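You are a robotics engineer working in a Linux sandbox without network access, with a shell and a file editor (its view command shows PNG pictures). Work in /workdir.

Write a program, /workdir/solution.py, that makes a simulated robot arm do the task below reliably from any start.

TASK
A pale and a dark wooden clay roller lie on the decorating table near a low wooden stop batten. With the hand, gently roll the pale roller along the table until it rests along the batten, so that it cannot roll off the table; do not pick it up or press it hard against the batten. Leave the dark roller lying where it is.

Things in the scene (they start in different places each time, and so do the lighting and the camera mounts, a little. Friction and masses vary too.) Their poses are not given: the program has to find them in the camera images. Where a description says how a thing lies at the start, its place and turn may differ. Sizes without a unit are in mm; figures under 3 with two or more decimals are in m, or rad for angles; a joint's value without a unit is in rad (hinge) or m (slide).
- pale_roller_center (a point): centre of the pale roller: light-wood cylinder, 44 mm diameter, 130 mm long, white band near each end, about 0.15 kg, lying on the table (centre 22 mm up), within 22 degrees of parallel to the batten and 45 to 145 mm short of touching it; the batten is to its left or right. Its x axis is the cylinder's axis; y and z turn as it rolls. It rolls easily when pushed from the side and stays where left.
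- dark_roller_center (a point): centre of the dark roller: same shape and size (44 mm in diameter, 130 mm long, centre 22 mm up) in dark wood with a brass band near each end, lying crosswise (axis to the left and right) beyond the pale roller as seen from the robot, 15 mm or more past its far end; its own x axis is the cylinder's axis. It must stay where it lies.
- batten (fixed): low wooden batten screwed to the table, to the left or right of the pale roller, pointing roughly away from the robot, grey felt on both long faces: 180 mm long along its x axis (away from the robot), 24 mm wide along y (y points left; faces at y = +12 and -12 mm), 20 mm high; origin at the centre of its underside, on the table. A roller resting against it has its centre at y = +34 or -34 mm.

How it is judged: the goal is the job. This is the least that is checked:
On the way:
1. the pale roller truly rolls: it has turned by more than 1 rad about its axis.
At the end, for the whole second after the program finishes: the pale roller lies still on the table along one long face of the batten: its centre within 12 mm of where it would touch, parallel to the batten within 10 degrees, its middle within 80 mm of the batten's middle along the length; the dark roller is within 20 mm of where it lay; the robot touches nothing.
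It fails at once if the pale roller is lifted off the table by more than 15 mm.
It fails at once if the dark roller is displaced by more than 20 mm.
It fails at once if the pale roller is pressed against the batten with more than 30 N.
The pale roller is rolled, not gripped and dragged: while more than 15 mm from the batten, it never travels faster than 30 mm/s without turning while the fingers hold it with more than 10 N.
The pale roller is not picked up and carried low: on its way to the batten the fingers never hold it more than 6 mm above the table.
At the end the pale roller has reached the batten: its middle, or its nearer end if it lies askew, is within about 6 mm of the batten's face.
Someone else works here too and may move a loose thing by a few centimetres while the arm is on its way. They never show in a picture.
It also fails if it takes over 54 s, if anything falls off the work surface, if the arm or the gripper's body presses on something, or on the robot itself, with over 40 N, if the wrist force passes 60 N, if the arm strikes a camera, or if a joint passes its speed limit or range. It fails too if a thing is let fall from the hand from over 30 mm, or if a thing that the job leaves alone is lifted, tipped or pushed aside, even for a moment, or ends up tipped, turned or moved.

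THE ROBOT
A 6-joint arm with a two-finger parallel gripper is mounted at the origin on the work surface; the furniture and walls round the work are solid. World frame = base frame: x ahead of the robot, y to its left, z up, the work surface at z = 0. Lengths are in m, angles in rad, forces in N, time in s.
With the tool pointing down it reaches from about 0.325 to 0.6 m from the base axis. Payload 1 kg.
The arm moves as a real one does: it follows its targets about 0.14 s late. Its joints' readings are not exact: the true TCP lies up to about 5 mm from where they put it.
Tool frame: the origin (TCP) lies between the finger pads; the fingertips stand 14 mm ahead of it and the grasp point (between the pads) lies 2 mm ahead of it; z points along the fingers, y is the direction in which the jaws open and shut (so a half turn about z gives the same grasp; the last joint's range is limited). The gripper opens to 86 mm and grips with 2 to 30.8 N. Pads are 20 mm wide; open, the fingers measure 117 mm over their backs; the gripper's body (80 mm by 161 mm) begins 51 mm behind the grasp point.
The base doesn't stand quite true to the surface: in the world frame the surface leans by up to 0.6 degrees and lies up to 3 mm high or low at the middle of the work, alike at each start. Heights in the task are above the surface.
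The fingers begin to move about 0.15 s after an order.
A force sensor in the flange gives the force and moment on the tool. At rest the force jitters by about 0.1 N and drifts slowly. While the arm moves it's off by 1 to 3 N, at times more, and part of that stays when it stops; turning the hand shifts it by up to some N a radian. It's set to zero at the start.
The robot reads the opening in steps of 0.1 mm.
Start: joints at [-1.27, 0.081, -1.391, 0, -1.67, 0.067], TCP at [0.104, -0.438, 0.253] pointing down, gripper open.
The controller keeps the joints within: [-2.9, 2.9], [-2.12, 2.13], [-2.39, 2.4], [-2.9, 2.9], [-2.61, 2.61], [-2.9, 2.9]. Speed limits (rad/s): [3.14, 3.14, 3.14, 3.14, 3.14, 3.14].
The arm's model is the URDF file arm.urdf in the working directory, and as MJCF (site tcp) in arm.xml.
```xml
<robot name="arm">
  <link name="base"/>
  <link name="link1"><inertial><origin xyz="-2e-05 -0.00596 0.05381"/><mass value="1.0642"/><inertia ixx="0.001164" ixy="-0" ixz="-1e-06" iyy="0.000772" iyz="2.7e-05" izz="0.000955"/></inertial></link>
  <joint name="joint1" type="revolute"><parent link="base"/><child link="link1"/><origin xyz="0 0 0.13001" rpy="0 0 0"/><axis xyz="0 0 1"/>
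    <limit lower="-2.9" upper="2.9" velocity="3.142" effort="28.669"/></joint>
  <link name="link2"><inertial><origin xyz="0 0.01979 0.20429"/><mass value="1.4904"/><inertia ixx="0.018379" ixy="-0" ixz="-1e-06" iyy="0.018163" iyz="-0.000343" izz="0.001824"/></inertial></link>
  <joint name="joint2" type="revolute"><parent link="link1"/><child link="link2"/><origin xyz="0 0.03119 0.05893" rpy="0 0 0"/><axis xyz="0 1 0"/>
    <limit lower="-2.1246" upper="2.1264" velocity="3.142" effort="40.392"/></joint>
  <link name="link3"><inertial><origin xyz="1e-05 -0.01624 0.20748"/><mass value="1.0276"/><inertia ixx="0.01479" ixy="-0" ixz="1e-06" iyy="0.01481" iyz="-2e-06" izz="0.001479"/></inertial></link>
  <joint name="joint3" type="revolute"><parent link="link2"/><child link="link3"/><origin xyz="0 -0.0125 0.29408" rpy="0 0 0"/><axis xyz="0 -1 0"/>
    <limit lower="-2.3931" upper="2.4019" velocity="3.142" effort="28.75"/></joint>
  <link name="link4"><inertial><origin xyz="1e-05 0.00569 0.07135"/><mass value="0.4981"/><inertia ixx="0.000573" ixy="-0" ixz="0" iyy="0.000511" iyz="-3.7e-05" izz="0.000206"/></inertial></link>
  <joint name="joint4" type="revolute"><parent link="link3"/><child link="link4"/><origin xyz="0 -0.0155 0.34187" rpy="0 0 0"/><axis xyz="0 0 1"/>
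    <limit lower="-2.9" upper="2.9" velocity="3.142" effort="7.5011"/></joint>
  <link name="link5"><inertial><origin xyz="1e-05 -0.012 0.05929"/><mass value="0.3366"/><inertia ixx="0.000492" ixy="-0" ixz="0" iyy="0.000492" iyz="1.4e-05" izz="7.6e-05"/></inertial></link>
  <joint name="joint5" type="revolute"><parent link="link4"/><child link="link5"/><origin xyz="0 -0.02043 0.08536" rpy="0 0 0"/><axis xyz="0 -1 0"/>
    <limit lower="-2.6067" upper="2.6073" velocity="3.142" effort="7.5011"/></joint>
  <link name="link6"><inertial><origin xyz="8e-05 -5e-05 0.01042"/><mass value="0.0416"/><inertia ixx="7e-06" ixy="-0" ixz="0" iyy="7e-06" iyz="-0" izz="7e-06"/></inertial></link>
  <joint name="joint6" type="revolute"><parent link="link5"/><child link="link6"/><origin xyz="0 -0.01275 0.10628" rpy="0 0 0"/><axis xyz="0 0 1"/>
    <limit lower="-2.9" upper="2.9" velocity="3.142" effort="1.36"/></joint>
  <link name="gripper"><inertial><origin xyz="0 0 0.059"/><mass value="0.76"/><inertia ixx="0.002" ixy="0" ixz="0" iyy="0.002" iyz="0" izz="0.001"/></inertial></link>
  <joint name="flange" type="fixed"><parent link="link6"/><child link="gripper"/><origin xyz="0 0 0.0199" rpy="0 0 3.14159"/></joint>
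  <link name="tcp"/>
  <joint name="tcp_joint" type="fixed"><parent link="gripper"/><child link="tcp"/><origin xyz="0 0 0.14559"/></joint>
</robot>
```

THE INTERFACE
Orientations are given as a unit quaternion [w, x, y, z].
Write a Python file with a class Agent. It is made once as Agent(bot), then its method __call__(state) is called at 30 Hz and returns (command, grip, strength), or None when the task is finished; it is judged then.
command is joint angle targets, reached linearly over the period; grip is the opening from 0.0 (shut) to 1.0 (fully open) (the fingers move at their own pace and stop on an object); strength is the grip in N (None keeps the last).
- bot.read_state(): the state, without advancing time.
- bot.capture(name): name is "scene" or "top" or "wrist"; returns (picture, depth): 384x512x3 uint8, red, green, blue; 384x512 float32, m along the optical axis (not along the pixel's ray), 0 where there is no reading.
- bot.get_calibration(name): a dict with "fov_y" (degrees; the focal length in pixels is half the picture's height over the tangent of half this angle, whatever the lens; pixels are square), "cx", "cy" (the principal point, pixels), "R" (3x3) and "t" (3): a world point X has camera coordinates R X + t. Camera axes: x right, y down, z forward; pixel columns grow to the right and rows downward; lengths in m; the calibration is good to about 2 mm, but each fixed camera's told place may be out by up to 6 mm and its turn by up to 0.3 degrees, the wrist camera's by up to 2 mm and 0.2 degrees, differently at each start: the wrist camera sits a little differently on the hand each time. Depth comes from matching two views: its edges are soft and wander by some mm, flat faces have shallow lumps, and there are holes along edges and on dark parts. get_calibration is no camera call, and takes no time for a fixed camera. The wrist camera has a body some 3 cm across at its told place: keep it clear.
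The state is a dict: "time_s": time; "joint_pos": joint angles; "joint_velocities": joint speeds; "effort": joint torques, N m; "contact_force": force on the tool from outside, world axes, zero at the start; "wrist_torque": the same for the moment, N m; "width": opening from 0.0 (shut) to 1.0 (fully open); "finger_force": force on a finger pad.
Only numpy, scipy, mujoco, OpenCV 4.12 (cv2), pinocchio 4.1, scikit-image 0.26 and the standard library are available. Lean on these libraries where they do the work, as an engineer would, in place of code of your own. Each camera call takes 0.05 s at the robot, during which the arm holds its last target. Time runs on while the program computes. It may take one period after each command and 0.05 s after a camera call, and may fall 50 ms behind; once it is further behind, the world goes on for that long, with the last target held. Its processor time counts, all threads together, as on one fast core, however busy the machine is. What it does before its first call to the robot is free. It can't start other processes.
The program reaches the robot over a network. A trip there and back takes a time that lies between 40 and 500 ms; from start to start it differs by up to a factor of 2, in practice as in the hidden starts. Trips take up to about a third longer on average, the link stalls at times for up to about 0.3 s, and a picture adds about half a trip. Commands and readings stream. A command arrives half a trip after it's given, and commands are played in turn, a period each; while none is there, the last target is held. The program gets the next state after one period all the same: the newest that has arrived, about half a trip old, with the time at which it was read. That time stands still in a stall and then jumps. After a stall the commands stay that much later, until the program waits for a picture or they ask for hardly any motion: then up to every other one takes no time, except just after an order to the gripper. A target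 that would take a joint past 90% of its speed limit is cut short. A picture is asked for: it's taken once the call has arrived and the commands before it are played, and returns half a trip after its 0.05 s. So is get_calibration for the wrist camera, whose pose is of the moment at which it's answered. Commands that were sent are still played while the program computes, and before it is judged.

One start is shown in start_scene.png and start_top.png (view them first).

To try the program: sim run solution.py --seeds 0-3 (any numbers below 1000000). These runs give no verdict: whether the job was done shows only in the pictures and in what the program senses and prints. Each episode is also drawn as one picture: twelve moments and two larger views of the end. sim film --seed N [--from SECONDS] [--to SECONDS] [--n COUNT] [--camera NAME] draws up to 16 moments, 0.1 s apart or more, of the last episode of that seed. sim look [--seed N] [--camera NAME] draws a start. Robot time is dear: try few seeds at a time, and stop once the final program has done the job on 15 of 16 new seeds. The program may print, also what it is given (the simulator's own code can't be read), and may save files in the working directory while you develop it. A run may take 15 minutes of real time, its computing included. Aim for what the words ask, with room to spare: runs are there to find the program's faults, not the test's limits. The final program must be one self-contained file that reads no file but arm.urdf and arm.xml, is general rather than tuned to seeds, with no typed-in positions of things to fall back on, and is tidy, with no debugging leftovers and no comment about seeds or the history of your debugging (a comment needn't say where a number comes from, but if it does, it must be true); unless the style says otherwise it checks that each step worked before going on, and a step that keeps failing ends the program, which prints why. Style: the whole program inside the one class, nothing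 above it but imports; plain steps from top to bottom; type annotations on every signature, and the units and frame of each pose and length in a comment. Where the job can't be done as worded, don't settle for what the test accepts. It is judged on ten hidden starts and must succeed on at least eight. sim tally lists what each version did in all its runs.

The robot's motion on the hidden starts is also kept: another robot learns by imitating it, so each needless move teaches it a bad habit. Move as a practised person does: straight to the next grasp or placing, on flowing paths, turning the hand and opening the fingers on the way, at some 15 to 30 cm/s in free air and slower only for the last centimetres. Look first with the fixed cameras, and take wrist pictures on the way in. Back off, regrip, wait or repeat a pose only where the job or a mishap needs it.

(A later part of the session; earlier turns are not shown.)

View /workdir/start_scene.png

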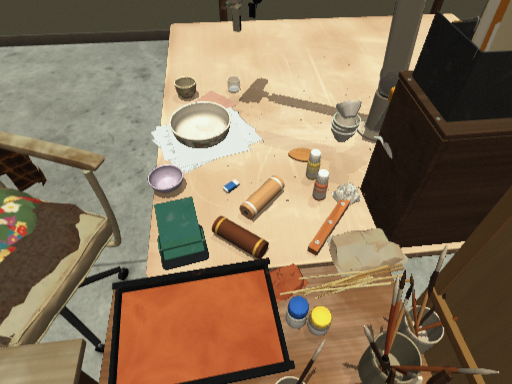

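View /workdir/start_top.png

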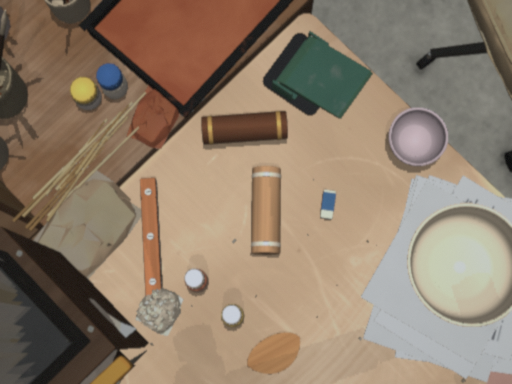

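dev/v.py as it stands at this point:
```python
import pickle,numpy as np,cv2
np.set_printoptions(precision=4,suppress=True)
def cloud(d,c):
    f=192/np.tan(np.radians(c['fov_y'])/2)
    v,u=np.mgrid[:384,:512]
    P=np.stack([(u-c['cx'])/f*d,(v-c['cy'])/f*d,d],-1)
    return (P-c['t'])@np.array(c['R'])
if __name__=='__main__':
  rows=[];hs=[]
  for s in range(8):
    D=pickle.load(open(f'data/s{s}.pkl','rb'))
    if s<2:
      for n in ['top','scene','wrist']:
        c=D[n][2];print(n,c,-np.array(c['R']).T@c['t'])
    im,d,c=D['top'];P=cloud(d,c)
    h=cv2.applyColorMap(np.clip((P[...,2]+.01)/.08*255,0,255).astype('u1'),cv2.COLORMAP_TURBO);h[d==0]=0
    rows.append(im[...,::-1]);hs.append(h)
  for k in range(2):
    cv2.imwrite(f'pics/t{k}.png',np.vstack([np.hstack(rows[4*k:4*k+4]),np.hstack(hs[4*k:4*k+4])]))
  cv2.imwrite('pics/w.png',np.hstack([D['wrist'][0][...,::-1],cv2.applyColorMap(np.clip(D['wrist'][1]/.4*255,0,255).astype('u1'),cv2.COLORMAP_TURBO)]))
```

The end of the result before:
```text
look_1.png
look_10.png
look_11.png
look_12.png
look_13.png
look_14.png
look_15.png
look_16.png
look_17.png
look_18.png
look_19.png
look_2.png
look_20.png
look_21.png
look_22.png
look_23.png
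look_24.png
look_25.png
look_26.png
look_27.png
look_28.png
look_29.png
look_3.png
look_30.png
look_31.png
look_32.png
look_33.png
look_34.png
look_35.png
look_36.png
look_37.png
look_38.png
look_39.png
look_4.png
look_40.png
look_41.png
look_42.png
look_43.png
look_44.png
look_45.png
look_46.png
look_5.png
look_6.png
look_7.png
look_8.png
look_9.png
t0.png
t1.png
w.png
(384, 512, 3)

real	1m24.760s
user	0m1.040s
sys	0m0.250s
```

```bash
cd /workdir; python -c "
import cv2,numpy as np
ims=[]
for i in range(7,47):
    a=cv2.imread(f'pics/look_{i}.png')[50:370,70:450].copy();cv2.putText(a,str(i+1),(5,25),0,.9,(0,255,255),2);ims.append(a)
for k in range(2):
    cv2.imwrite(f'pics/m{k}.png',np.vstack([np.hstack(ims[20*k+5*r:20*k+5*r+5]) for r in range(4)]))
"
```

View /workdir/pics/m0.png

View /workdir/pics/m1.png

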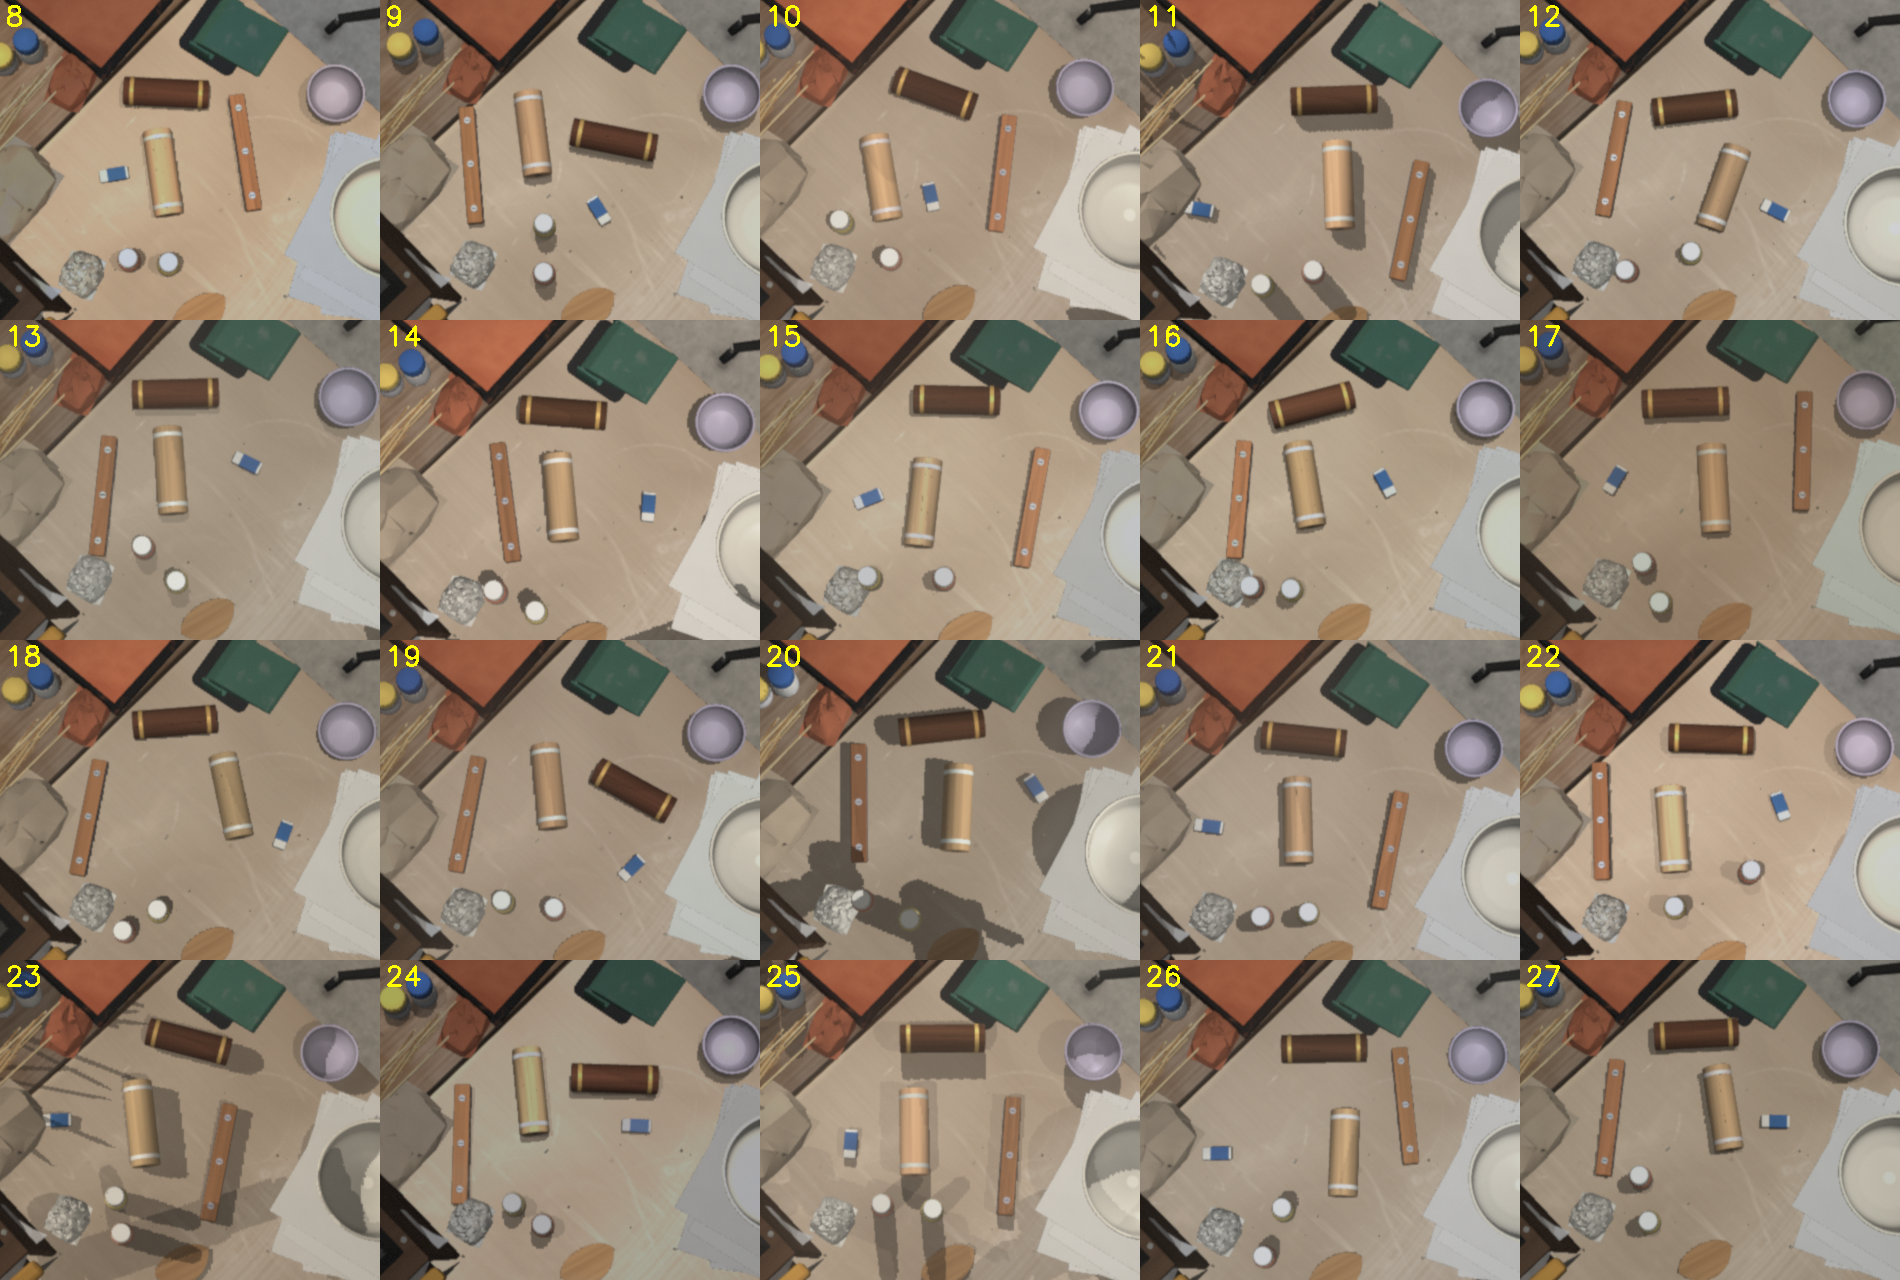

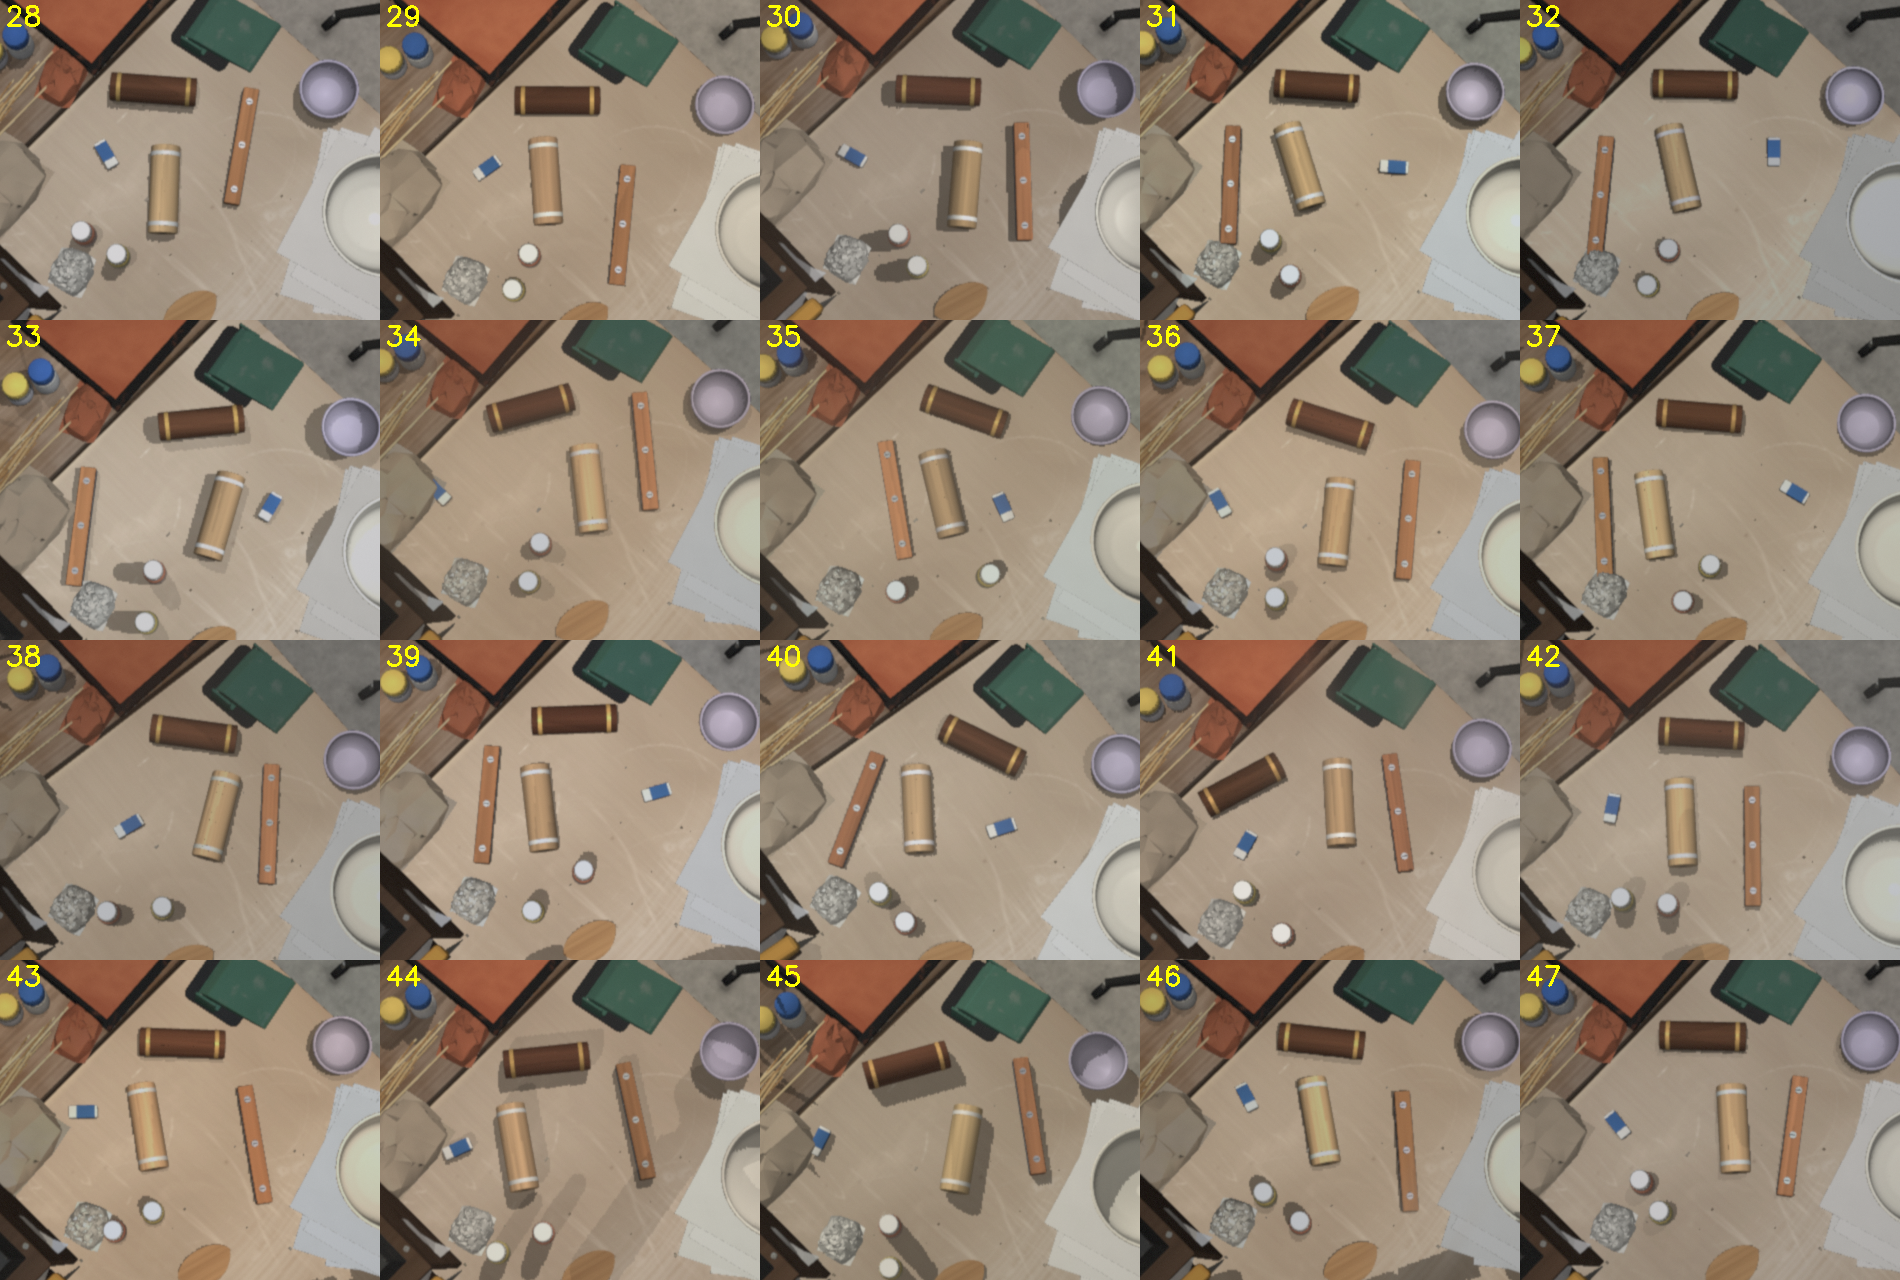

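```bash
cd /workdir; cat > dev/g.py <<'E'
import sys;sys.path.insert(0,'dev')
from v import *
import mujoco
m=mujoco.MjModel.from_xml_path('arm.xml');d=mujoco.MjData(m)
def fk(q):
    d.qpos[:]=q;mujoco.mj_kinematics(m,d);return d.site_xpos[0].copy(),d.site_xmat[0].reshape(3,3).copy()
if __name__=='__main__':
  L=[]
  for s in range(8):
    D=pickle.load(open(f'data/s{s}.pkl','rb'))
    p,R=fk(D['state']['joint_pos']);im,dp,c=D['wrist']
    if s<2:print(p,R,R.T@(-c['R'].T@c['t']-p),R.T@c['R'].T,sep='\n')
    P=(cloud(dp,c)-p)@R;k=(dp>0)&(dp<.22);Q=P[k]*1000;L.append(Q)
    for sg in(1,-1):
      q=Q[(Q[:,2]>-10)&(Q[:,2]<8)&(Q[:,1]*sg>0)];print(s,sg,np.percentile(q[:,0],[2,50,90]),np.percentile(q[:,1],[2,98]),np.percentile(Q[Q[:,1]*sg>0,2],99.9))
  Q=L[0]
  I=np.zeros((700,1600,3),'u1')
  for x,y,z in Q:
    cv2.circle(I,(int(400+y*4),int(500+z*4)),1,(255,255,255))
    cv2.circle(I,(int(1200+x*4),int(500+z*4)),1,(255,255,0) if y>0 else (0,0,255))
  for k in range(-100,100,10):
    cv2.line(I,(0,500+4*k),(1600,500+4*k),(60,60,60+150*(k==0)));cv2.line(I,(400+4*k,0),(400+4*k,700),(60,60,60+150*(k==0)));cv2.line(I,(1200+4*k,0),(1200+4*k,700),(60,60,60+150*(k==0)))
  cv2.imwrite('pics/f.png',I)
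  H=np.full((500,600),-.05)
  for n in['scene','top']:
    im,dp,c=D[n];P=cloud(dp,c)[dp>0]
    i=((.8-P[:,0])/.002).astype(int);j=((.5-P[:,1])/.002).astype(int);k=(i>=0)&(i<500)&(j>=0)&(j<600)
    np.maximum.at(H,(i[k],j[k]),P[k,2])
  I=cv2.resize(cv2.applyColorMap(np.clip(H/.5*255,0,255).astype('u1'),cv2.COLORMAP_TURBO),None,fx=2,fy=2)
  for k in range(0,1200,100):cv2.line(I,(k,0),(k,1000),(255,255,255));cv2.line(I,(0,k),(1200,k),(255,255,255));cv2.putText(I,f'{.5-k/1000:.1f}',(k,20),0,.6,(255,255,255));cv2.putText(I,f'{.8-k/1000:.1f}',(0,k),0,.6,(255,255,255))
  cv2.imwrite('pics/h.png',I)
E
python dev/g.py
```

View /workdir/pics/f.png

View /workdir/pics/h.png

```text
[ 0.1075 -0.4383  0.2524]
[[ 0.2351 -0.972   0.0054]
 [-0.972  -0.2351 -0.0037]
 [ 0.0049 -0.0044 -1.    ]]
[ 0.0809  0.0212 -0.1249]
[[ 0.0017 -0.9518 -0.3068]
 [ 1.      0.002  -0.0004]
 [ 0.001  -0.3068  0.9518]]
0 1 [-35.5314   9.0198   9.8843] [42.9743 69.0865] 43.00489475769453
0 -1 [-24.2736   5.2595   9.5398] [-68.6366 -43.4915] 40.29938828247129
[ 0.1075 -0.4383  0.2524]
[[ 0.2351 -0.972   0.0054]
 [-0.972  -0.2351 -0.0037]
 [ 0.0048 -0.0044 -1.    ]]
[ 0.0809  0.0212 -0.1249]
[[ 0.0018 -0.9518 -0.3068]
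 [ 1.      0.002  -0.0004]
 [ 0.001  -0.3068  0.9518]]
1 1 [-24.4024   9.6813  10.4427] [40.5402 59.5546] 46.79567120255441
1 -1 [-24.5255  -0.3536  10.0555] [-80.6244 -45.6979] 45.07113850352689
2 1 [-29.0577   8.5509   9.3688] [42.4011 70.1913] 38.182232107384266
2 -1 [-27.0462   6.5091   9.362 ] [-75.7815 -44.442 ] 42.785977661792316
3 1 [-36.0815  10.7044  11.4947] [41.9623 66.3638] 43.853485377086656
3 -1 [-25.6068   9.2819  11.1387] [-74.7508 -44.165 ] 49.5101920198922
4 1 [-34.5749  10.6669  11.375 ] [41.9407 59.9386] 29.895506155964277
4 -1 [-21.3371   6.4988  10.6592] [-67.4295 -44.5049] 48.373647920595154
5 1 [-27.0449  11.1639  12.0629] [42.4732 61.0887] 30.958983249416534
5 -1 [-20.5647   8.2696  11.9239] [-71.582  -44.0832] 45.93179486260455
6 1 [-30.8593  10.0263  10.8355] [42.5312 64.3283] 35.85303643934432
6 -1 [-23.192    5.6375  10.0632] [-68.6258 -44.2905] 44.964194980454465
7 1 [-31.6945   9.9897  11.0254] [41.2636 61.9924] 41.11878852224863
7 -1 [-18.8513   7.8462  10.583 ] [-73.9823 -45.1642] 43.164325016010835
```

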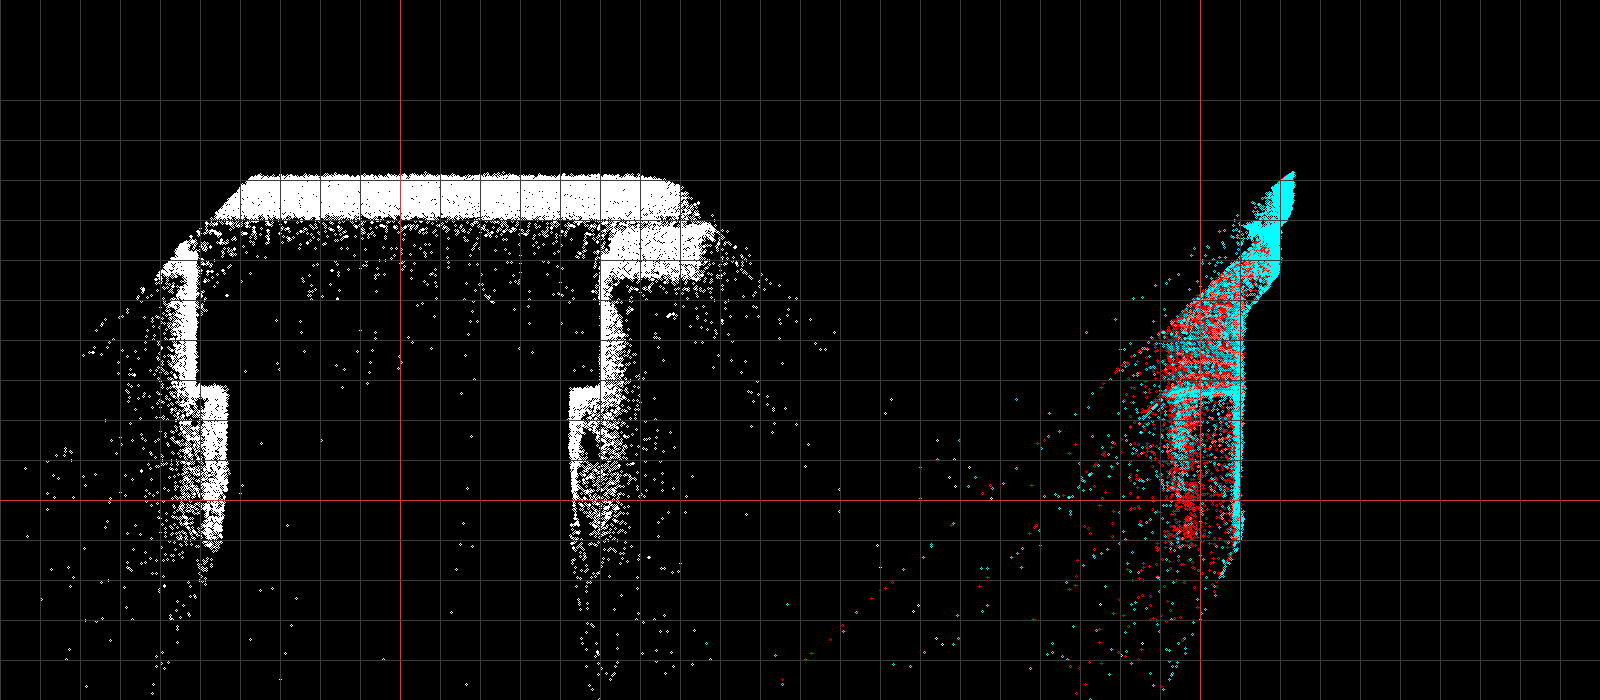

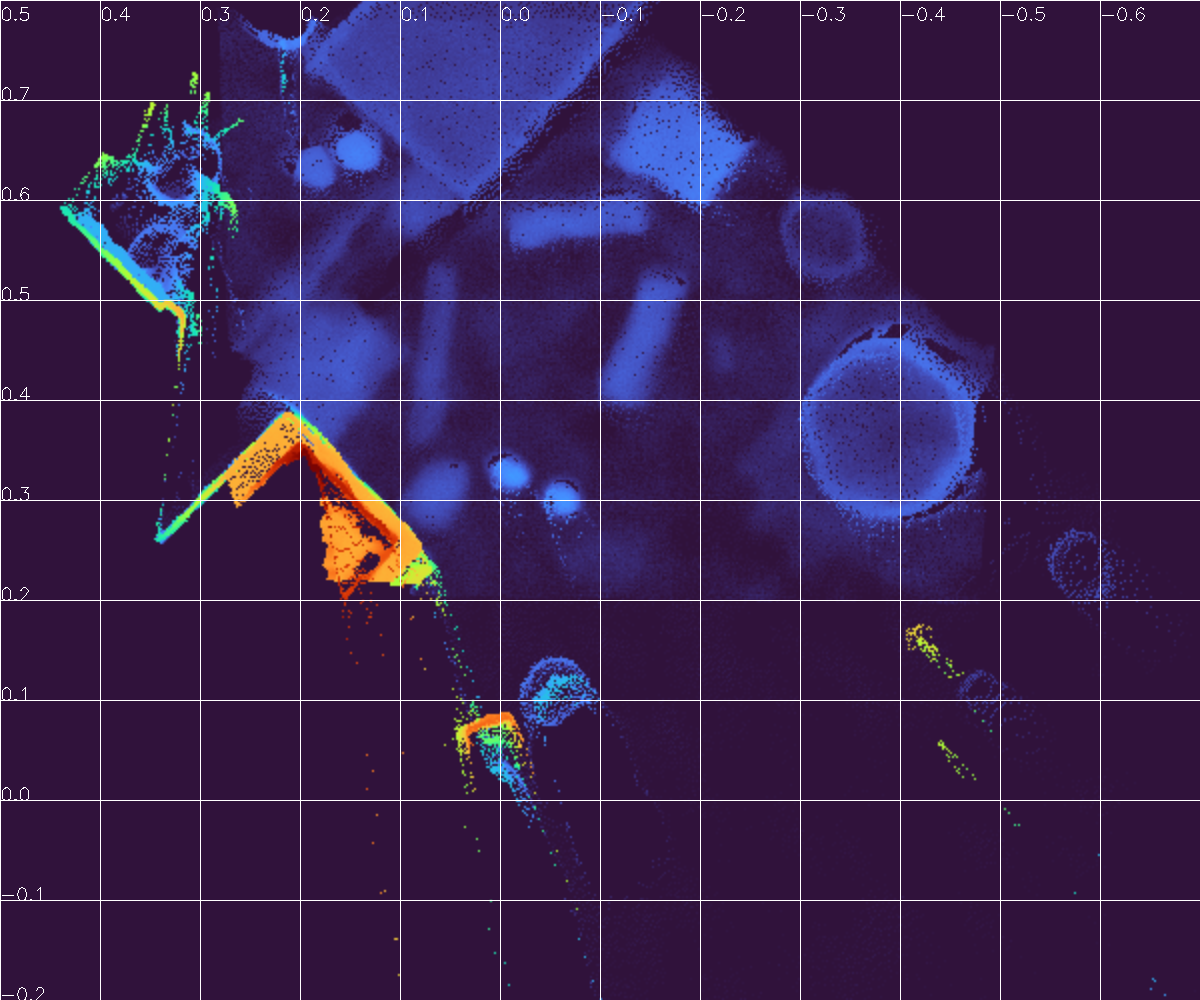

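```bash
cd /workdir; cat > dev/base.py <<'E'
import cv2, mujoco, numpy as np, pickle, os
from scipy import ndimage
from scipy.optimize import least_squares
class Base:
    CELL=0.002; X0=0.24; Y0=-0.36; SH=(220,290)
    def setup(s):
        s.m=mujoco.MjModel.from_xml_path('arm.xml');s.d=mujoco.MjData(s.m)
    def fk(s,q):
        s.d.qpos[:]=q;mujoco.mj_kinematics(s.m,s.d);mujoco.mj_comPos(s.m,s.d)
        return s.d.site_xpos[0].copy(),s.d.site_xmat[0].reshape(3,3).copy()
    def ik(s,pose,q):
        c,n=np.cos(pose[3]),np.sin(pose[3]);G=np.array([[c,n,0],[n,-c,0],[0,0,-1]]);J=np.zeros((6,6))
        for _ in range(4):
            p,R=s.fk(q);mujoco.mj_jacSite(s.m,s.d,J[:3],J[3:],0)
            e=np.r_[pose[:3]-p,cv2.Rodrigues(G@R.T)[0].ravel()];e[3:]=.5*np.cross(R.T,G.T).sum(0)
            q=q+np.linalg.solve(J.T@J+1e-6*np.eye(6),J.T@e)
        return q
    def survey(s,im,dp,c):
        f=192/np.tan(np.radians(c['fov_y'])/2);v,u=np.mgrid[:384,:512]
        P=(np.stack([(u-c['cx'])/f*dp,(v-c['cy'])/f*dp,dp],-1)-c['t'])@c['R']
        ij=np.round((P[...,:2]-[s.X0,s.Y0])/s.CELL).astype(int)
        k=(dp>0)&(ij>=0).all(-1)&(ij<s.SH).all(-1)&(abs(P[...,2])<.1)
        P,ij,g=P[k],ij[k],im[k].mean(-1)
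        Q=P[::13];pl=np.array([0,0,np.percentile(Q[:,2],30)]);A=np.c_[Q[:,:2],np.ones(len(Q))]
        for tol in(.008,.005,.004,.003):
            w=abs(A@pl-Q[:,2])<tol;pl=np.linalg.lstsq(A[w],Q[w,2],rcond=None)[0]
        P[:,2]-=P[:,:2]@pl[:2]+pl[2]
        idx=np.ravel_multi_index(ij.T,s.SH);N=np.prod(s.SH);n=np.bincount(idx,minlength=N).reshape(s.SH)
        near=tuple(ndimage.distance_transform_edt(n==0,return_distances=False,return_indices=True))
        H,G=[(np.bincount(idx,w,N).reshape(s.SH)/np.maximum(n,1))[near].astype('f4') for w in(P[:,2],g)]
        return P,pl,H,G
    def match(s,H,L,W,top,angles,allow):
        r=56;x,y=np.mgrid[-r:r+1,-r:r+1]*s.CELL;best=(9,)
        H=np.clip(H,0,.06)
        for a in angles:
            u=abs(x*np.cos(a)+y*np.sin(a));v=abs(-x*np.sin(a)+y*np.cos(a))
            T=cv2.GaussianBlur((top*((u<L/2)&(v<W/2))).astype('f4'),(0,0),1.5)
            M=((u<L/2+.012)&(v<W/2+.016)).astype('f4')
            E=(cv2.filter2D(H*H,-1,M)-2*cv2.filter2D(H,-1,T*M))/(T*T*M).sum()+1
            E[~allow]=9
            i=np.unravel_index(E.argmin(),E.shape)
            if E[i]<best[0]:best=(E[i],np.array([s.X0+i[0]*s.CELL,s.Y0+i[1]*s.CELL,a]))
        return best
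    def coarse(s,im,dp,c):
        P,pl,H,G=s.survey(im,dp,c)
        table=np.median(G[abs(H)<.003]);pale=cv2.blur(G,(9,9))>.7*table
        A=np.radians(np.arange(-40,41,4))
        return s.match(H,.13,.044,.04,A,pale),s.match(H,.18,.024,.017,A,np.ones(s.SH,bool)),H
E
cat > dev/t1.py <<'E'
import sys,time;sys.path.insert(0,'dev')
from base import *
b=Base();o=[]
for k in range(8):
    D=pickle.load(open(f'data/s{k}.pkl','rb'));t=time.time();r,bt,H=b.coarse(*D['top']);print(k,r,bt,time.time()-t)
    I=cv2.applyColorMap(np.clip((H+.01)/.08*255,0,255).astype('u1'),cv2.COLORMAP_TURBO)
    for (e,p),L,W in((r,65,22),(bt,90,12)):
        cv2.polylines(I,[cv2.boxPoints((((p[1]-b.Y0)/.002,(p[0]-b.X0)/.002),(W,L),-np.degrees(p[2]))).round().astype(int)],True,(255,255,255))
    o.append(cv2.resize(I[::-1,::-1],None,fx=1.6,fy=1.6))
cv2.imwrite('pics/c.png',np.vstack([np.hstack(o[:4]),np.hstack(o[4:])]))
E
python dev/t1.py
```

View /workdir/pics/c.png

```text
0 (np.float32(0.05485481), array([ 0.482     , -0.05      ,  0.20943951])) (np.float32(0.11011028), array([ 0.444     , -0.154     , -0.20943951])) 0.3046550750732422
1 (np.float32(0.10115057), array([ 0.426     , -0.004     ,  0.27925268])) (np.float32(0.28035098), array([0.438     , 0.072     , 0.13962634])) 0.29415464401245117
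2 (np.float32(0.07627571), array([ 0.456, -0.028,  0.   ])) (np.float32(0.16127884), array([ 0.434     , -0.192     , -0.13962634])) 0.28861498832702637
3 (np.float32(0.051337004), array([ 0.414     , -0.112     ,  0.06981317])) (np.float32(0.19227672), array([0.45      , 0.042     , 0.06981317])) 0.3107633590698242
4 (np.float32(0.05872786), array([ 0.448, -0.006,  0.   ])) (np.float32(0.13500923), array([ 0.422     , -0.2       , -0.20943951])) 0.3016996383666992
5 (np.float32(0.06233555), array([ 0.466, -0.042,  0.   ])) (np.float32(0.22625792), array([ 0.476     ,  0.034     , -0.06981317])) 0.3023233413696289
6 (np.float32(0.09292489), array([ 0.442     , -0.15      , -0.13962634])) (np.float32(0.2122441), array([ 0.49      , -0.224     , -0.06981317])) 0.3017563819885254
7 (np.float32(0.05478728), array([ 0.46      , -0.142     , -0.34906585])) (np.float32(0.22827637), array([ 0.446     ,  0.066     , -0.13962634])) 0.30710411071777344
```

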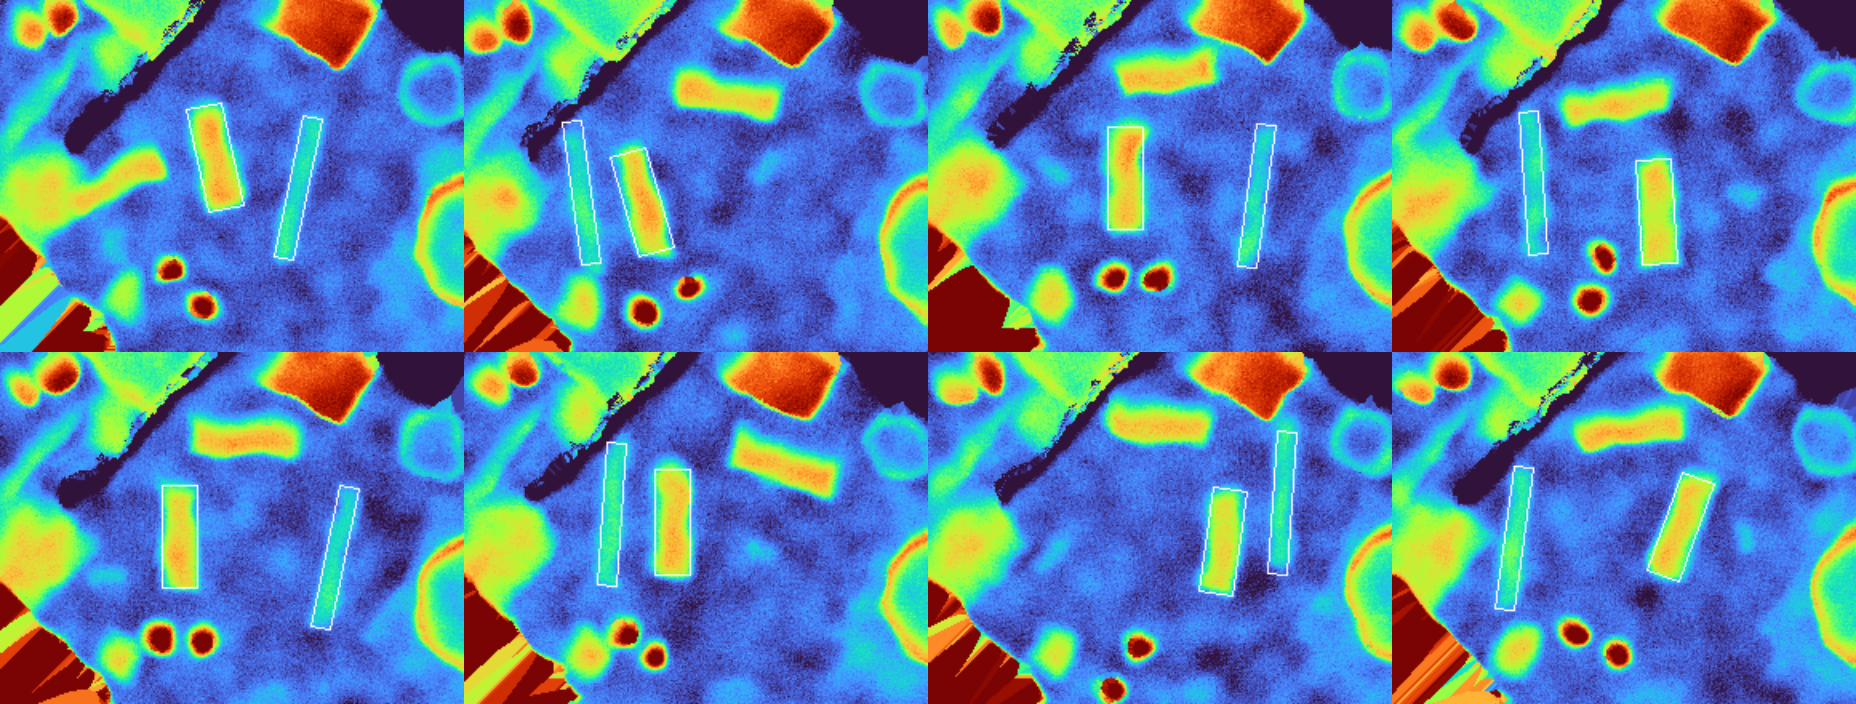

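```bash
cd /workdir; cat > dev/e1_body.py <<'E'
class Agent(Base):
    def __init__(s,bot):
        s.bot=bot;s.setup();s.pics=[];s.log=[];s.g=s.run()
    def __call__(s,st):
        s.st=st;c=next(s.g,None)
        if c is None: pickle.dump((s.pics,s.log),open(f'/workdir/data/e1_{s.tag}.pkl','wb'))
        else: s.log.append((st,s.pose.copy()))
        return c
    def move(s,goal,T):
        a=s.pose.copy();n=int(T*30)
        for i in range(1,n+1):
            t=i/n;s.pose=a+(goal-a)*(10*t**3-15*t**4+6*t**5);s.q=s.ik(s.pose,s.q);yield s.q,1.,10.
    def look(s):
        for i in range(6): yield s.q,1.,10.
        im,dp=s.bot.capture('wrist');st=s.bot.read_state();c=s.bot.get_calibration('wrist');s.pics.append((im,dp,c,st,s.pose.copy()));s.f=s.bot.read_state()['contact_force']
        return im,dp,c
    def run(s):
        top=s.bot.capture('top')+(s.bot.get_calibration('top'),)
        (_,r),(_,b),H=s.coarse(*top);s.tag=f'{r[0]:.3f}_{r[1]:.3f}';print(r,b)
        s.q=s.st['joint_pos'].copy();p,R=s.fk(s.q);s.pose=np.r_[p,np.arctan2(R[1,0],R[0,0])]
        side=np.sign(b[1]-r[1]);yaw=r[2]+side*np.pi/2;U=lambda a:np.array([np.cos(a),np.sin(a)])
        yield from s.move(np.r_[r[:2]-.02*U(yaw),.14,yaw],3)
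        pic=yield from s.look()
        P,pl,H,G=s.survey(*pic);(e,r2),(e2,b2),_=s.coarse(*pic);print(e,r2,e2,b2,pl);r=r2;yaw=r[2]+side*np.pi/2
        z=pl@[r[0],r[1],1]+.028
        yield from s.move(np.r_[r[:2]-.045*U(yaw),.08,yaw],1)
        yield from s.move(np.r_[r[:2]-.045*U(yaw),z,yaw],1)
        yield from s.look()
        yield from s.move(np.r_[r[:2]-.012*U(yaw),z,yaw],1.2)
        yield from s.look()
        ya=b[2]+side*np.pi/2
        for k in range(5):
            yw=yaw+np.sign(ya-yaw)*.2*min(1,(k+1)/2)
            yield from s.move(np.r_[s.pose[:2]+.018*U(yaw),z,yw],.8)
            yield from s.look()
        d=(b[:2]-s.pose[:2])@U(ya)-.066
        yield from s.move(np.r_[s.pose[:2]+(d-.012)*U(ya),z,ya],1.2)
        yield from s.look()
        for k in range(10):
            f0=s.f
            yield from s.move(np.r_[s.pose[:2]+.0025*U(ya),z,ya],.3)
            yield from s.look()
            print(k,s.f.round(2))
            if k==0:fb=f0
            if -(s.f-fb)[:2]@U(ya)>7:break
        yield from s.move(np.r_[s.pose[:2]-.015*U(ya),z,ya],.6)
        yield from s.look()
        yield from s.move(np.r_[s.pose[:2],.1,ya],.8)
        yield from s.look()
E
cat dev/base.py dev/e1_body.py > dev/e1.py; sim run dev/e1.py --seeds 4; ls data pics
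```

```text
seed 4: stopped at 5.79 s: the arm or the gripper's body pressed on something with over 40 N (arm forearm on file_box_c9) (5.79 s, 0.62 s of it while the program computed)
  peaks (forces smoothed over 0.04 s; joint_speed as a share of its limit): {'wrist_N': 7.47, 'joint_speed': 0.57}
  printed:
    [ 0.448 -0.006  0.   ] [ 0.422      -0.2        -0.20943951]
    0.3631457 [ 0.43        0.164      -0.48869219] 0.56002283 [ 0.65      -0.174      0.6981317] [ 0.01273342  0.01115758 -0.00316734]
seed 4 drawn, picture: /workdir/pics/film_9_4.png
1 run
data:
s0.pkl
s1.pkl
s2.pkl
s3.pkl
s4.pkl
s5.pkl
s6.pkl
s7.pkl

pics:
c.png
f.png
film_9_4.png
h.png
look_1.png
look_10.png
look_11.png
look_12.png
look_13.png
look_14.png
look_15.png
look_16.png
look_17.png
look_18.png
look_19.png
look_2.png
look_20.png
look_21.png
look_22.png
look_23.png
look_24.png
look_25.png
look_26.png
look_27.png
look_28.png
look_29.png
look_3.png
look_30.png
look_31.png
look_32.png
look_33.png
look_34.png
look_35.png
look_36.png
look_37.png
look_38.png
look_39.png
look_4.png
look_40.png
look_41.png
look_42.png
look_43.png
look_44.png
look_45.png
look_46.png
look_5.png
look_6.png
look_7.png
look_8.png
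look_9.png
m0.png
m1.png
t0.png
t1.png
w.png
```

View /workdir/pics/film_9_4.png

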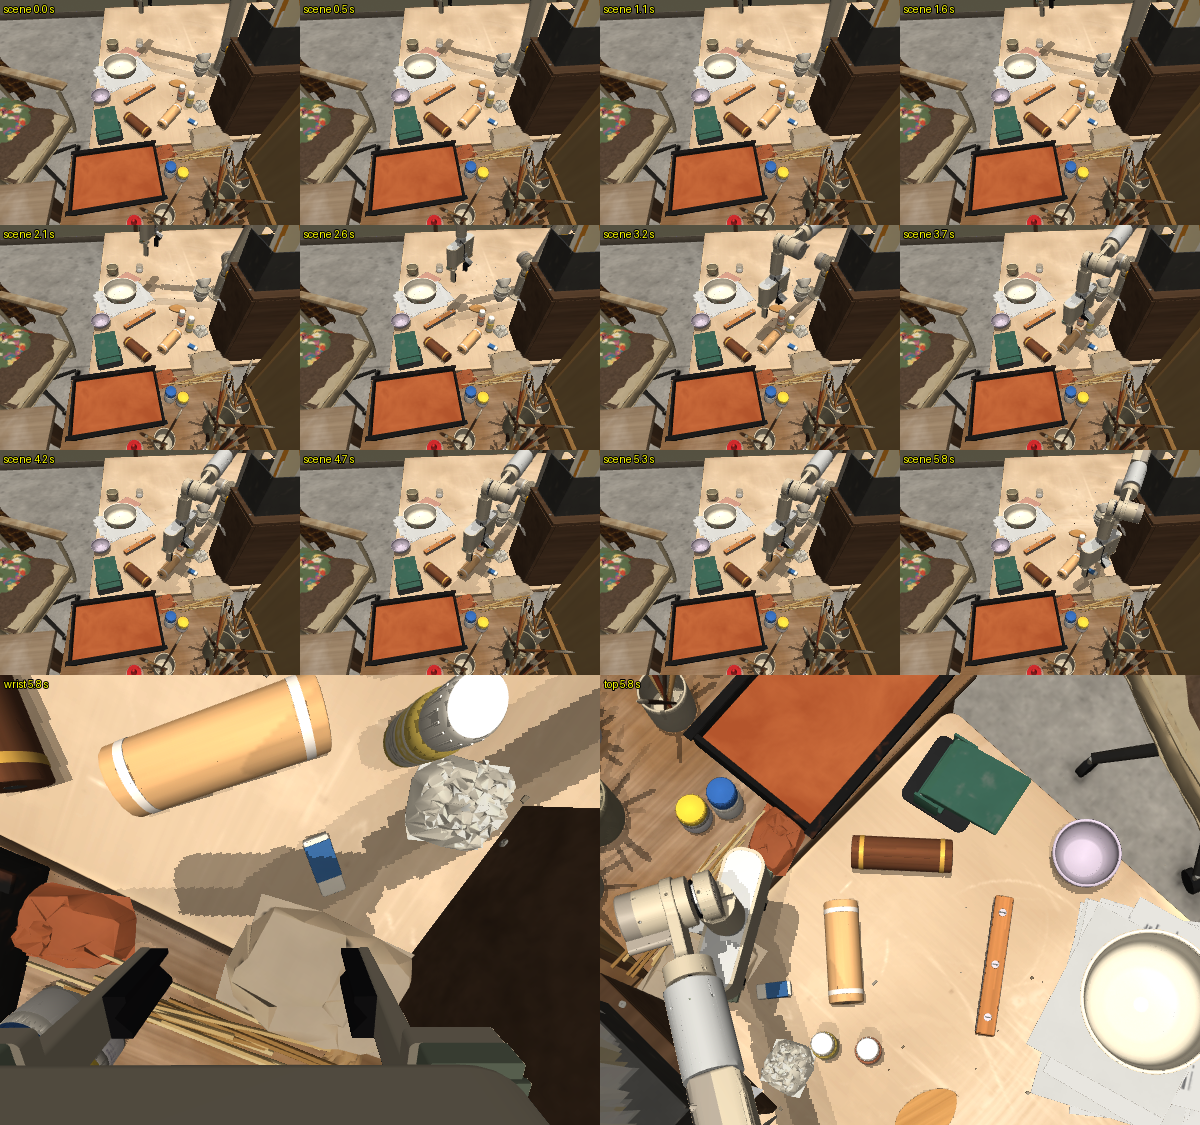

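```bash
cd /workdir; python - <<'E'
t=open('dev/e1_body.py').read()
t=t.replace("(e,r2),(e2,b2),_=s.coarse(*pic);print(e,r2,e2,b2,pl);r=r2;","""X,Y=np.indices(s.SH)*s.CELL
        e,r2=s.match(H,.13,.044,.04,r[2]+np.radians(np.arange(-10,11,2)),np.hypot(X+s.X0-r[0],Y+s.Y0-r[1])<.05);print(e,r2,pl)
        if e>.25:return
        r=r2;""")
open('dev/e1_body.py','w').write(t)
E
cat dev/base.py dev/e1_body.py > dev/e1.py; sim run dev/e1.py --seeds 4; ls data
```

```text
seed 4: ran (33.14 s, 0.4 s of it while the program computed)
  peaks (forces smoothed over 0.04 s; joint_speed as a share of its limit): {'wrist_N': 9.67, 'joint_speed': 0.36}
  printed:
    [ 0.448 -0.006  0.   ] [ 0.422      -0.2        -0.20943951]
    0.08215439 [ 0.452      -0.006       0.06981317] [ 0.01273342  0.01115758 -0.00316734]
    0 [-0.48  2.8   0.68]
    1 [0.46 3.28 0.88]
    2 [-0.13  2.32  0.7 ]
    3 [0.58 3.22 0.77]
    4 [1.66 7.51 1.8 ]
    5 [1.31 9.96 2.18]
    6 [ 1.11 11.26  2.41]
seed 4 drawn, picture: /workdir/pics/film_10_4.png
1 run
e1_0.448_-0.006.pkl
s0.pkl
s1.pkl
s2.pkl
s3.pkl
s4.pkl
s5.pkl
s6.pkl
s7.pkl
```

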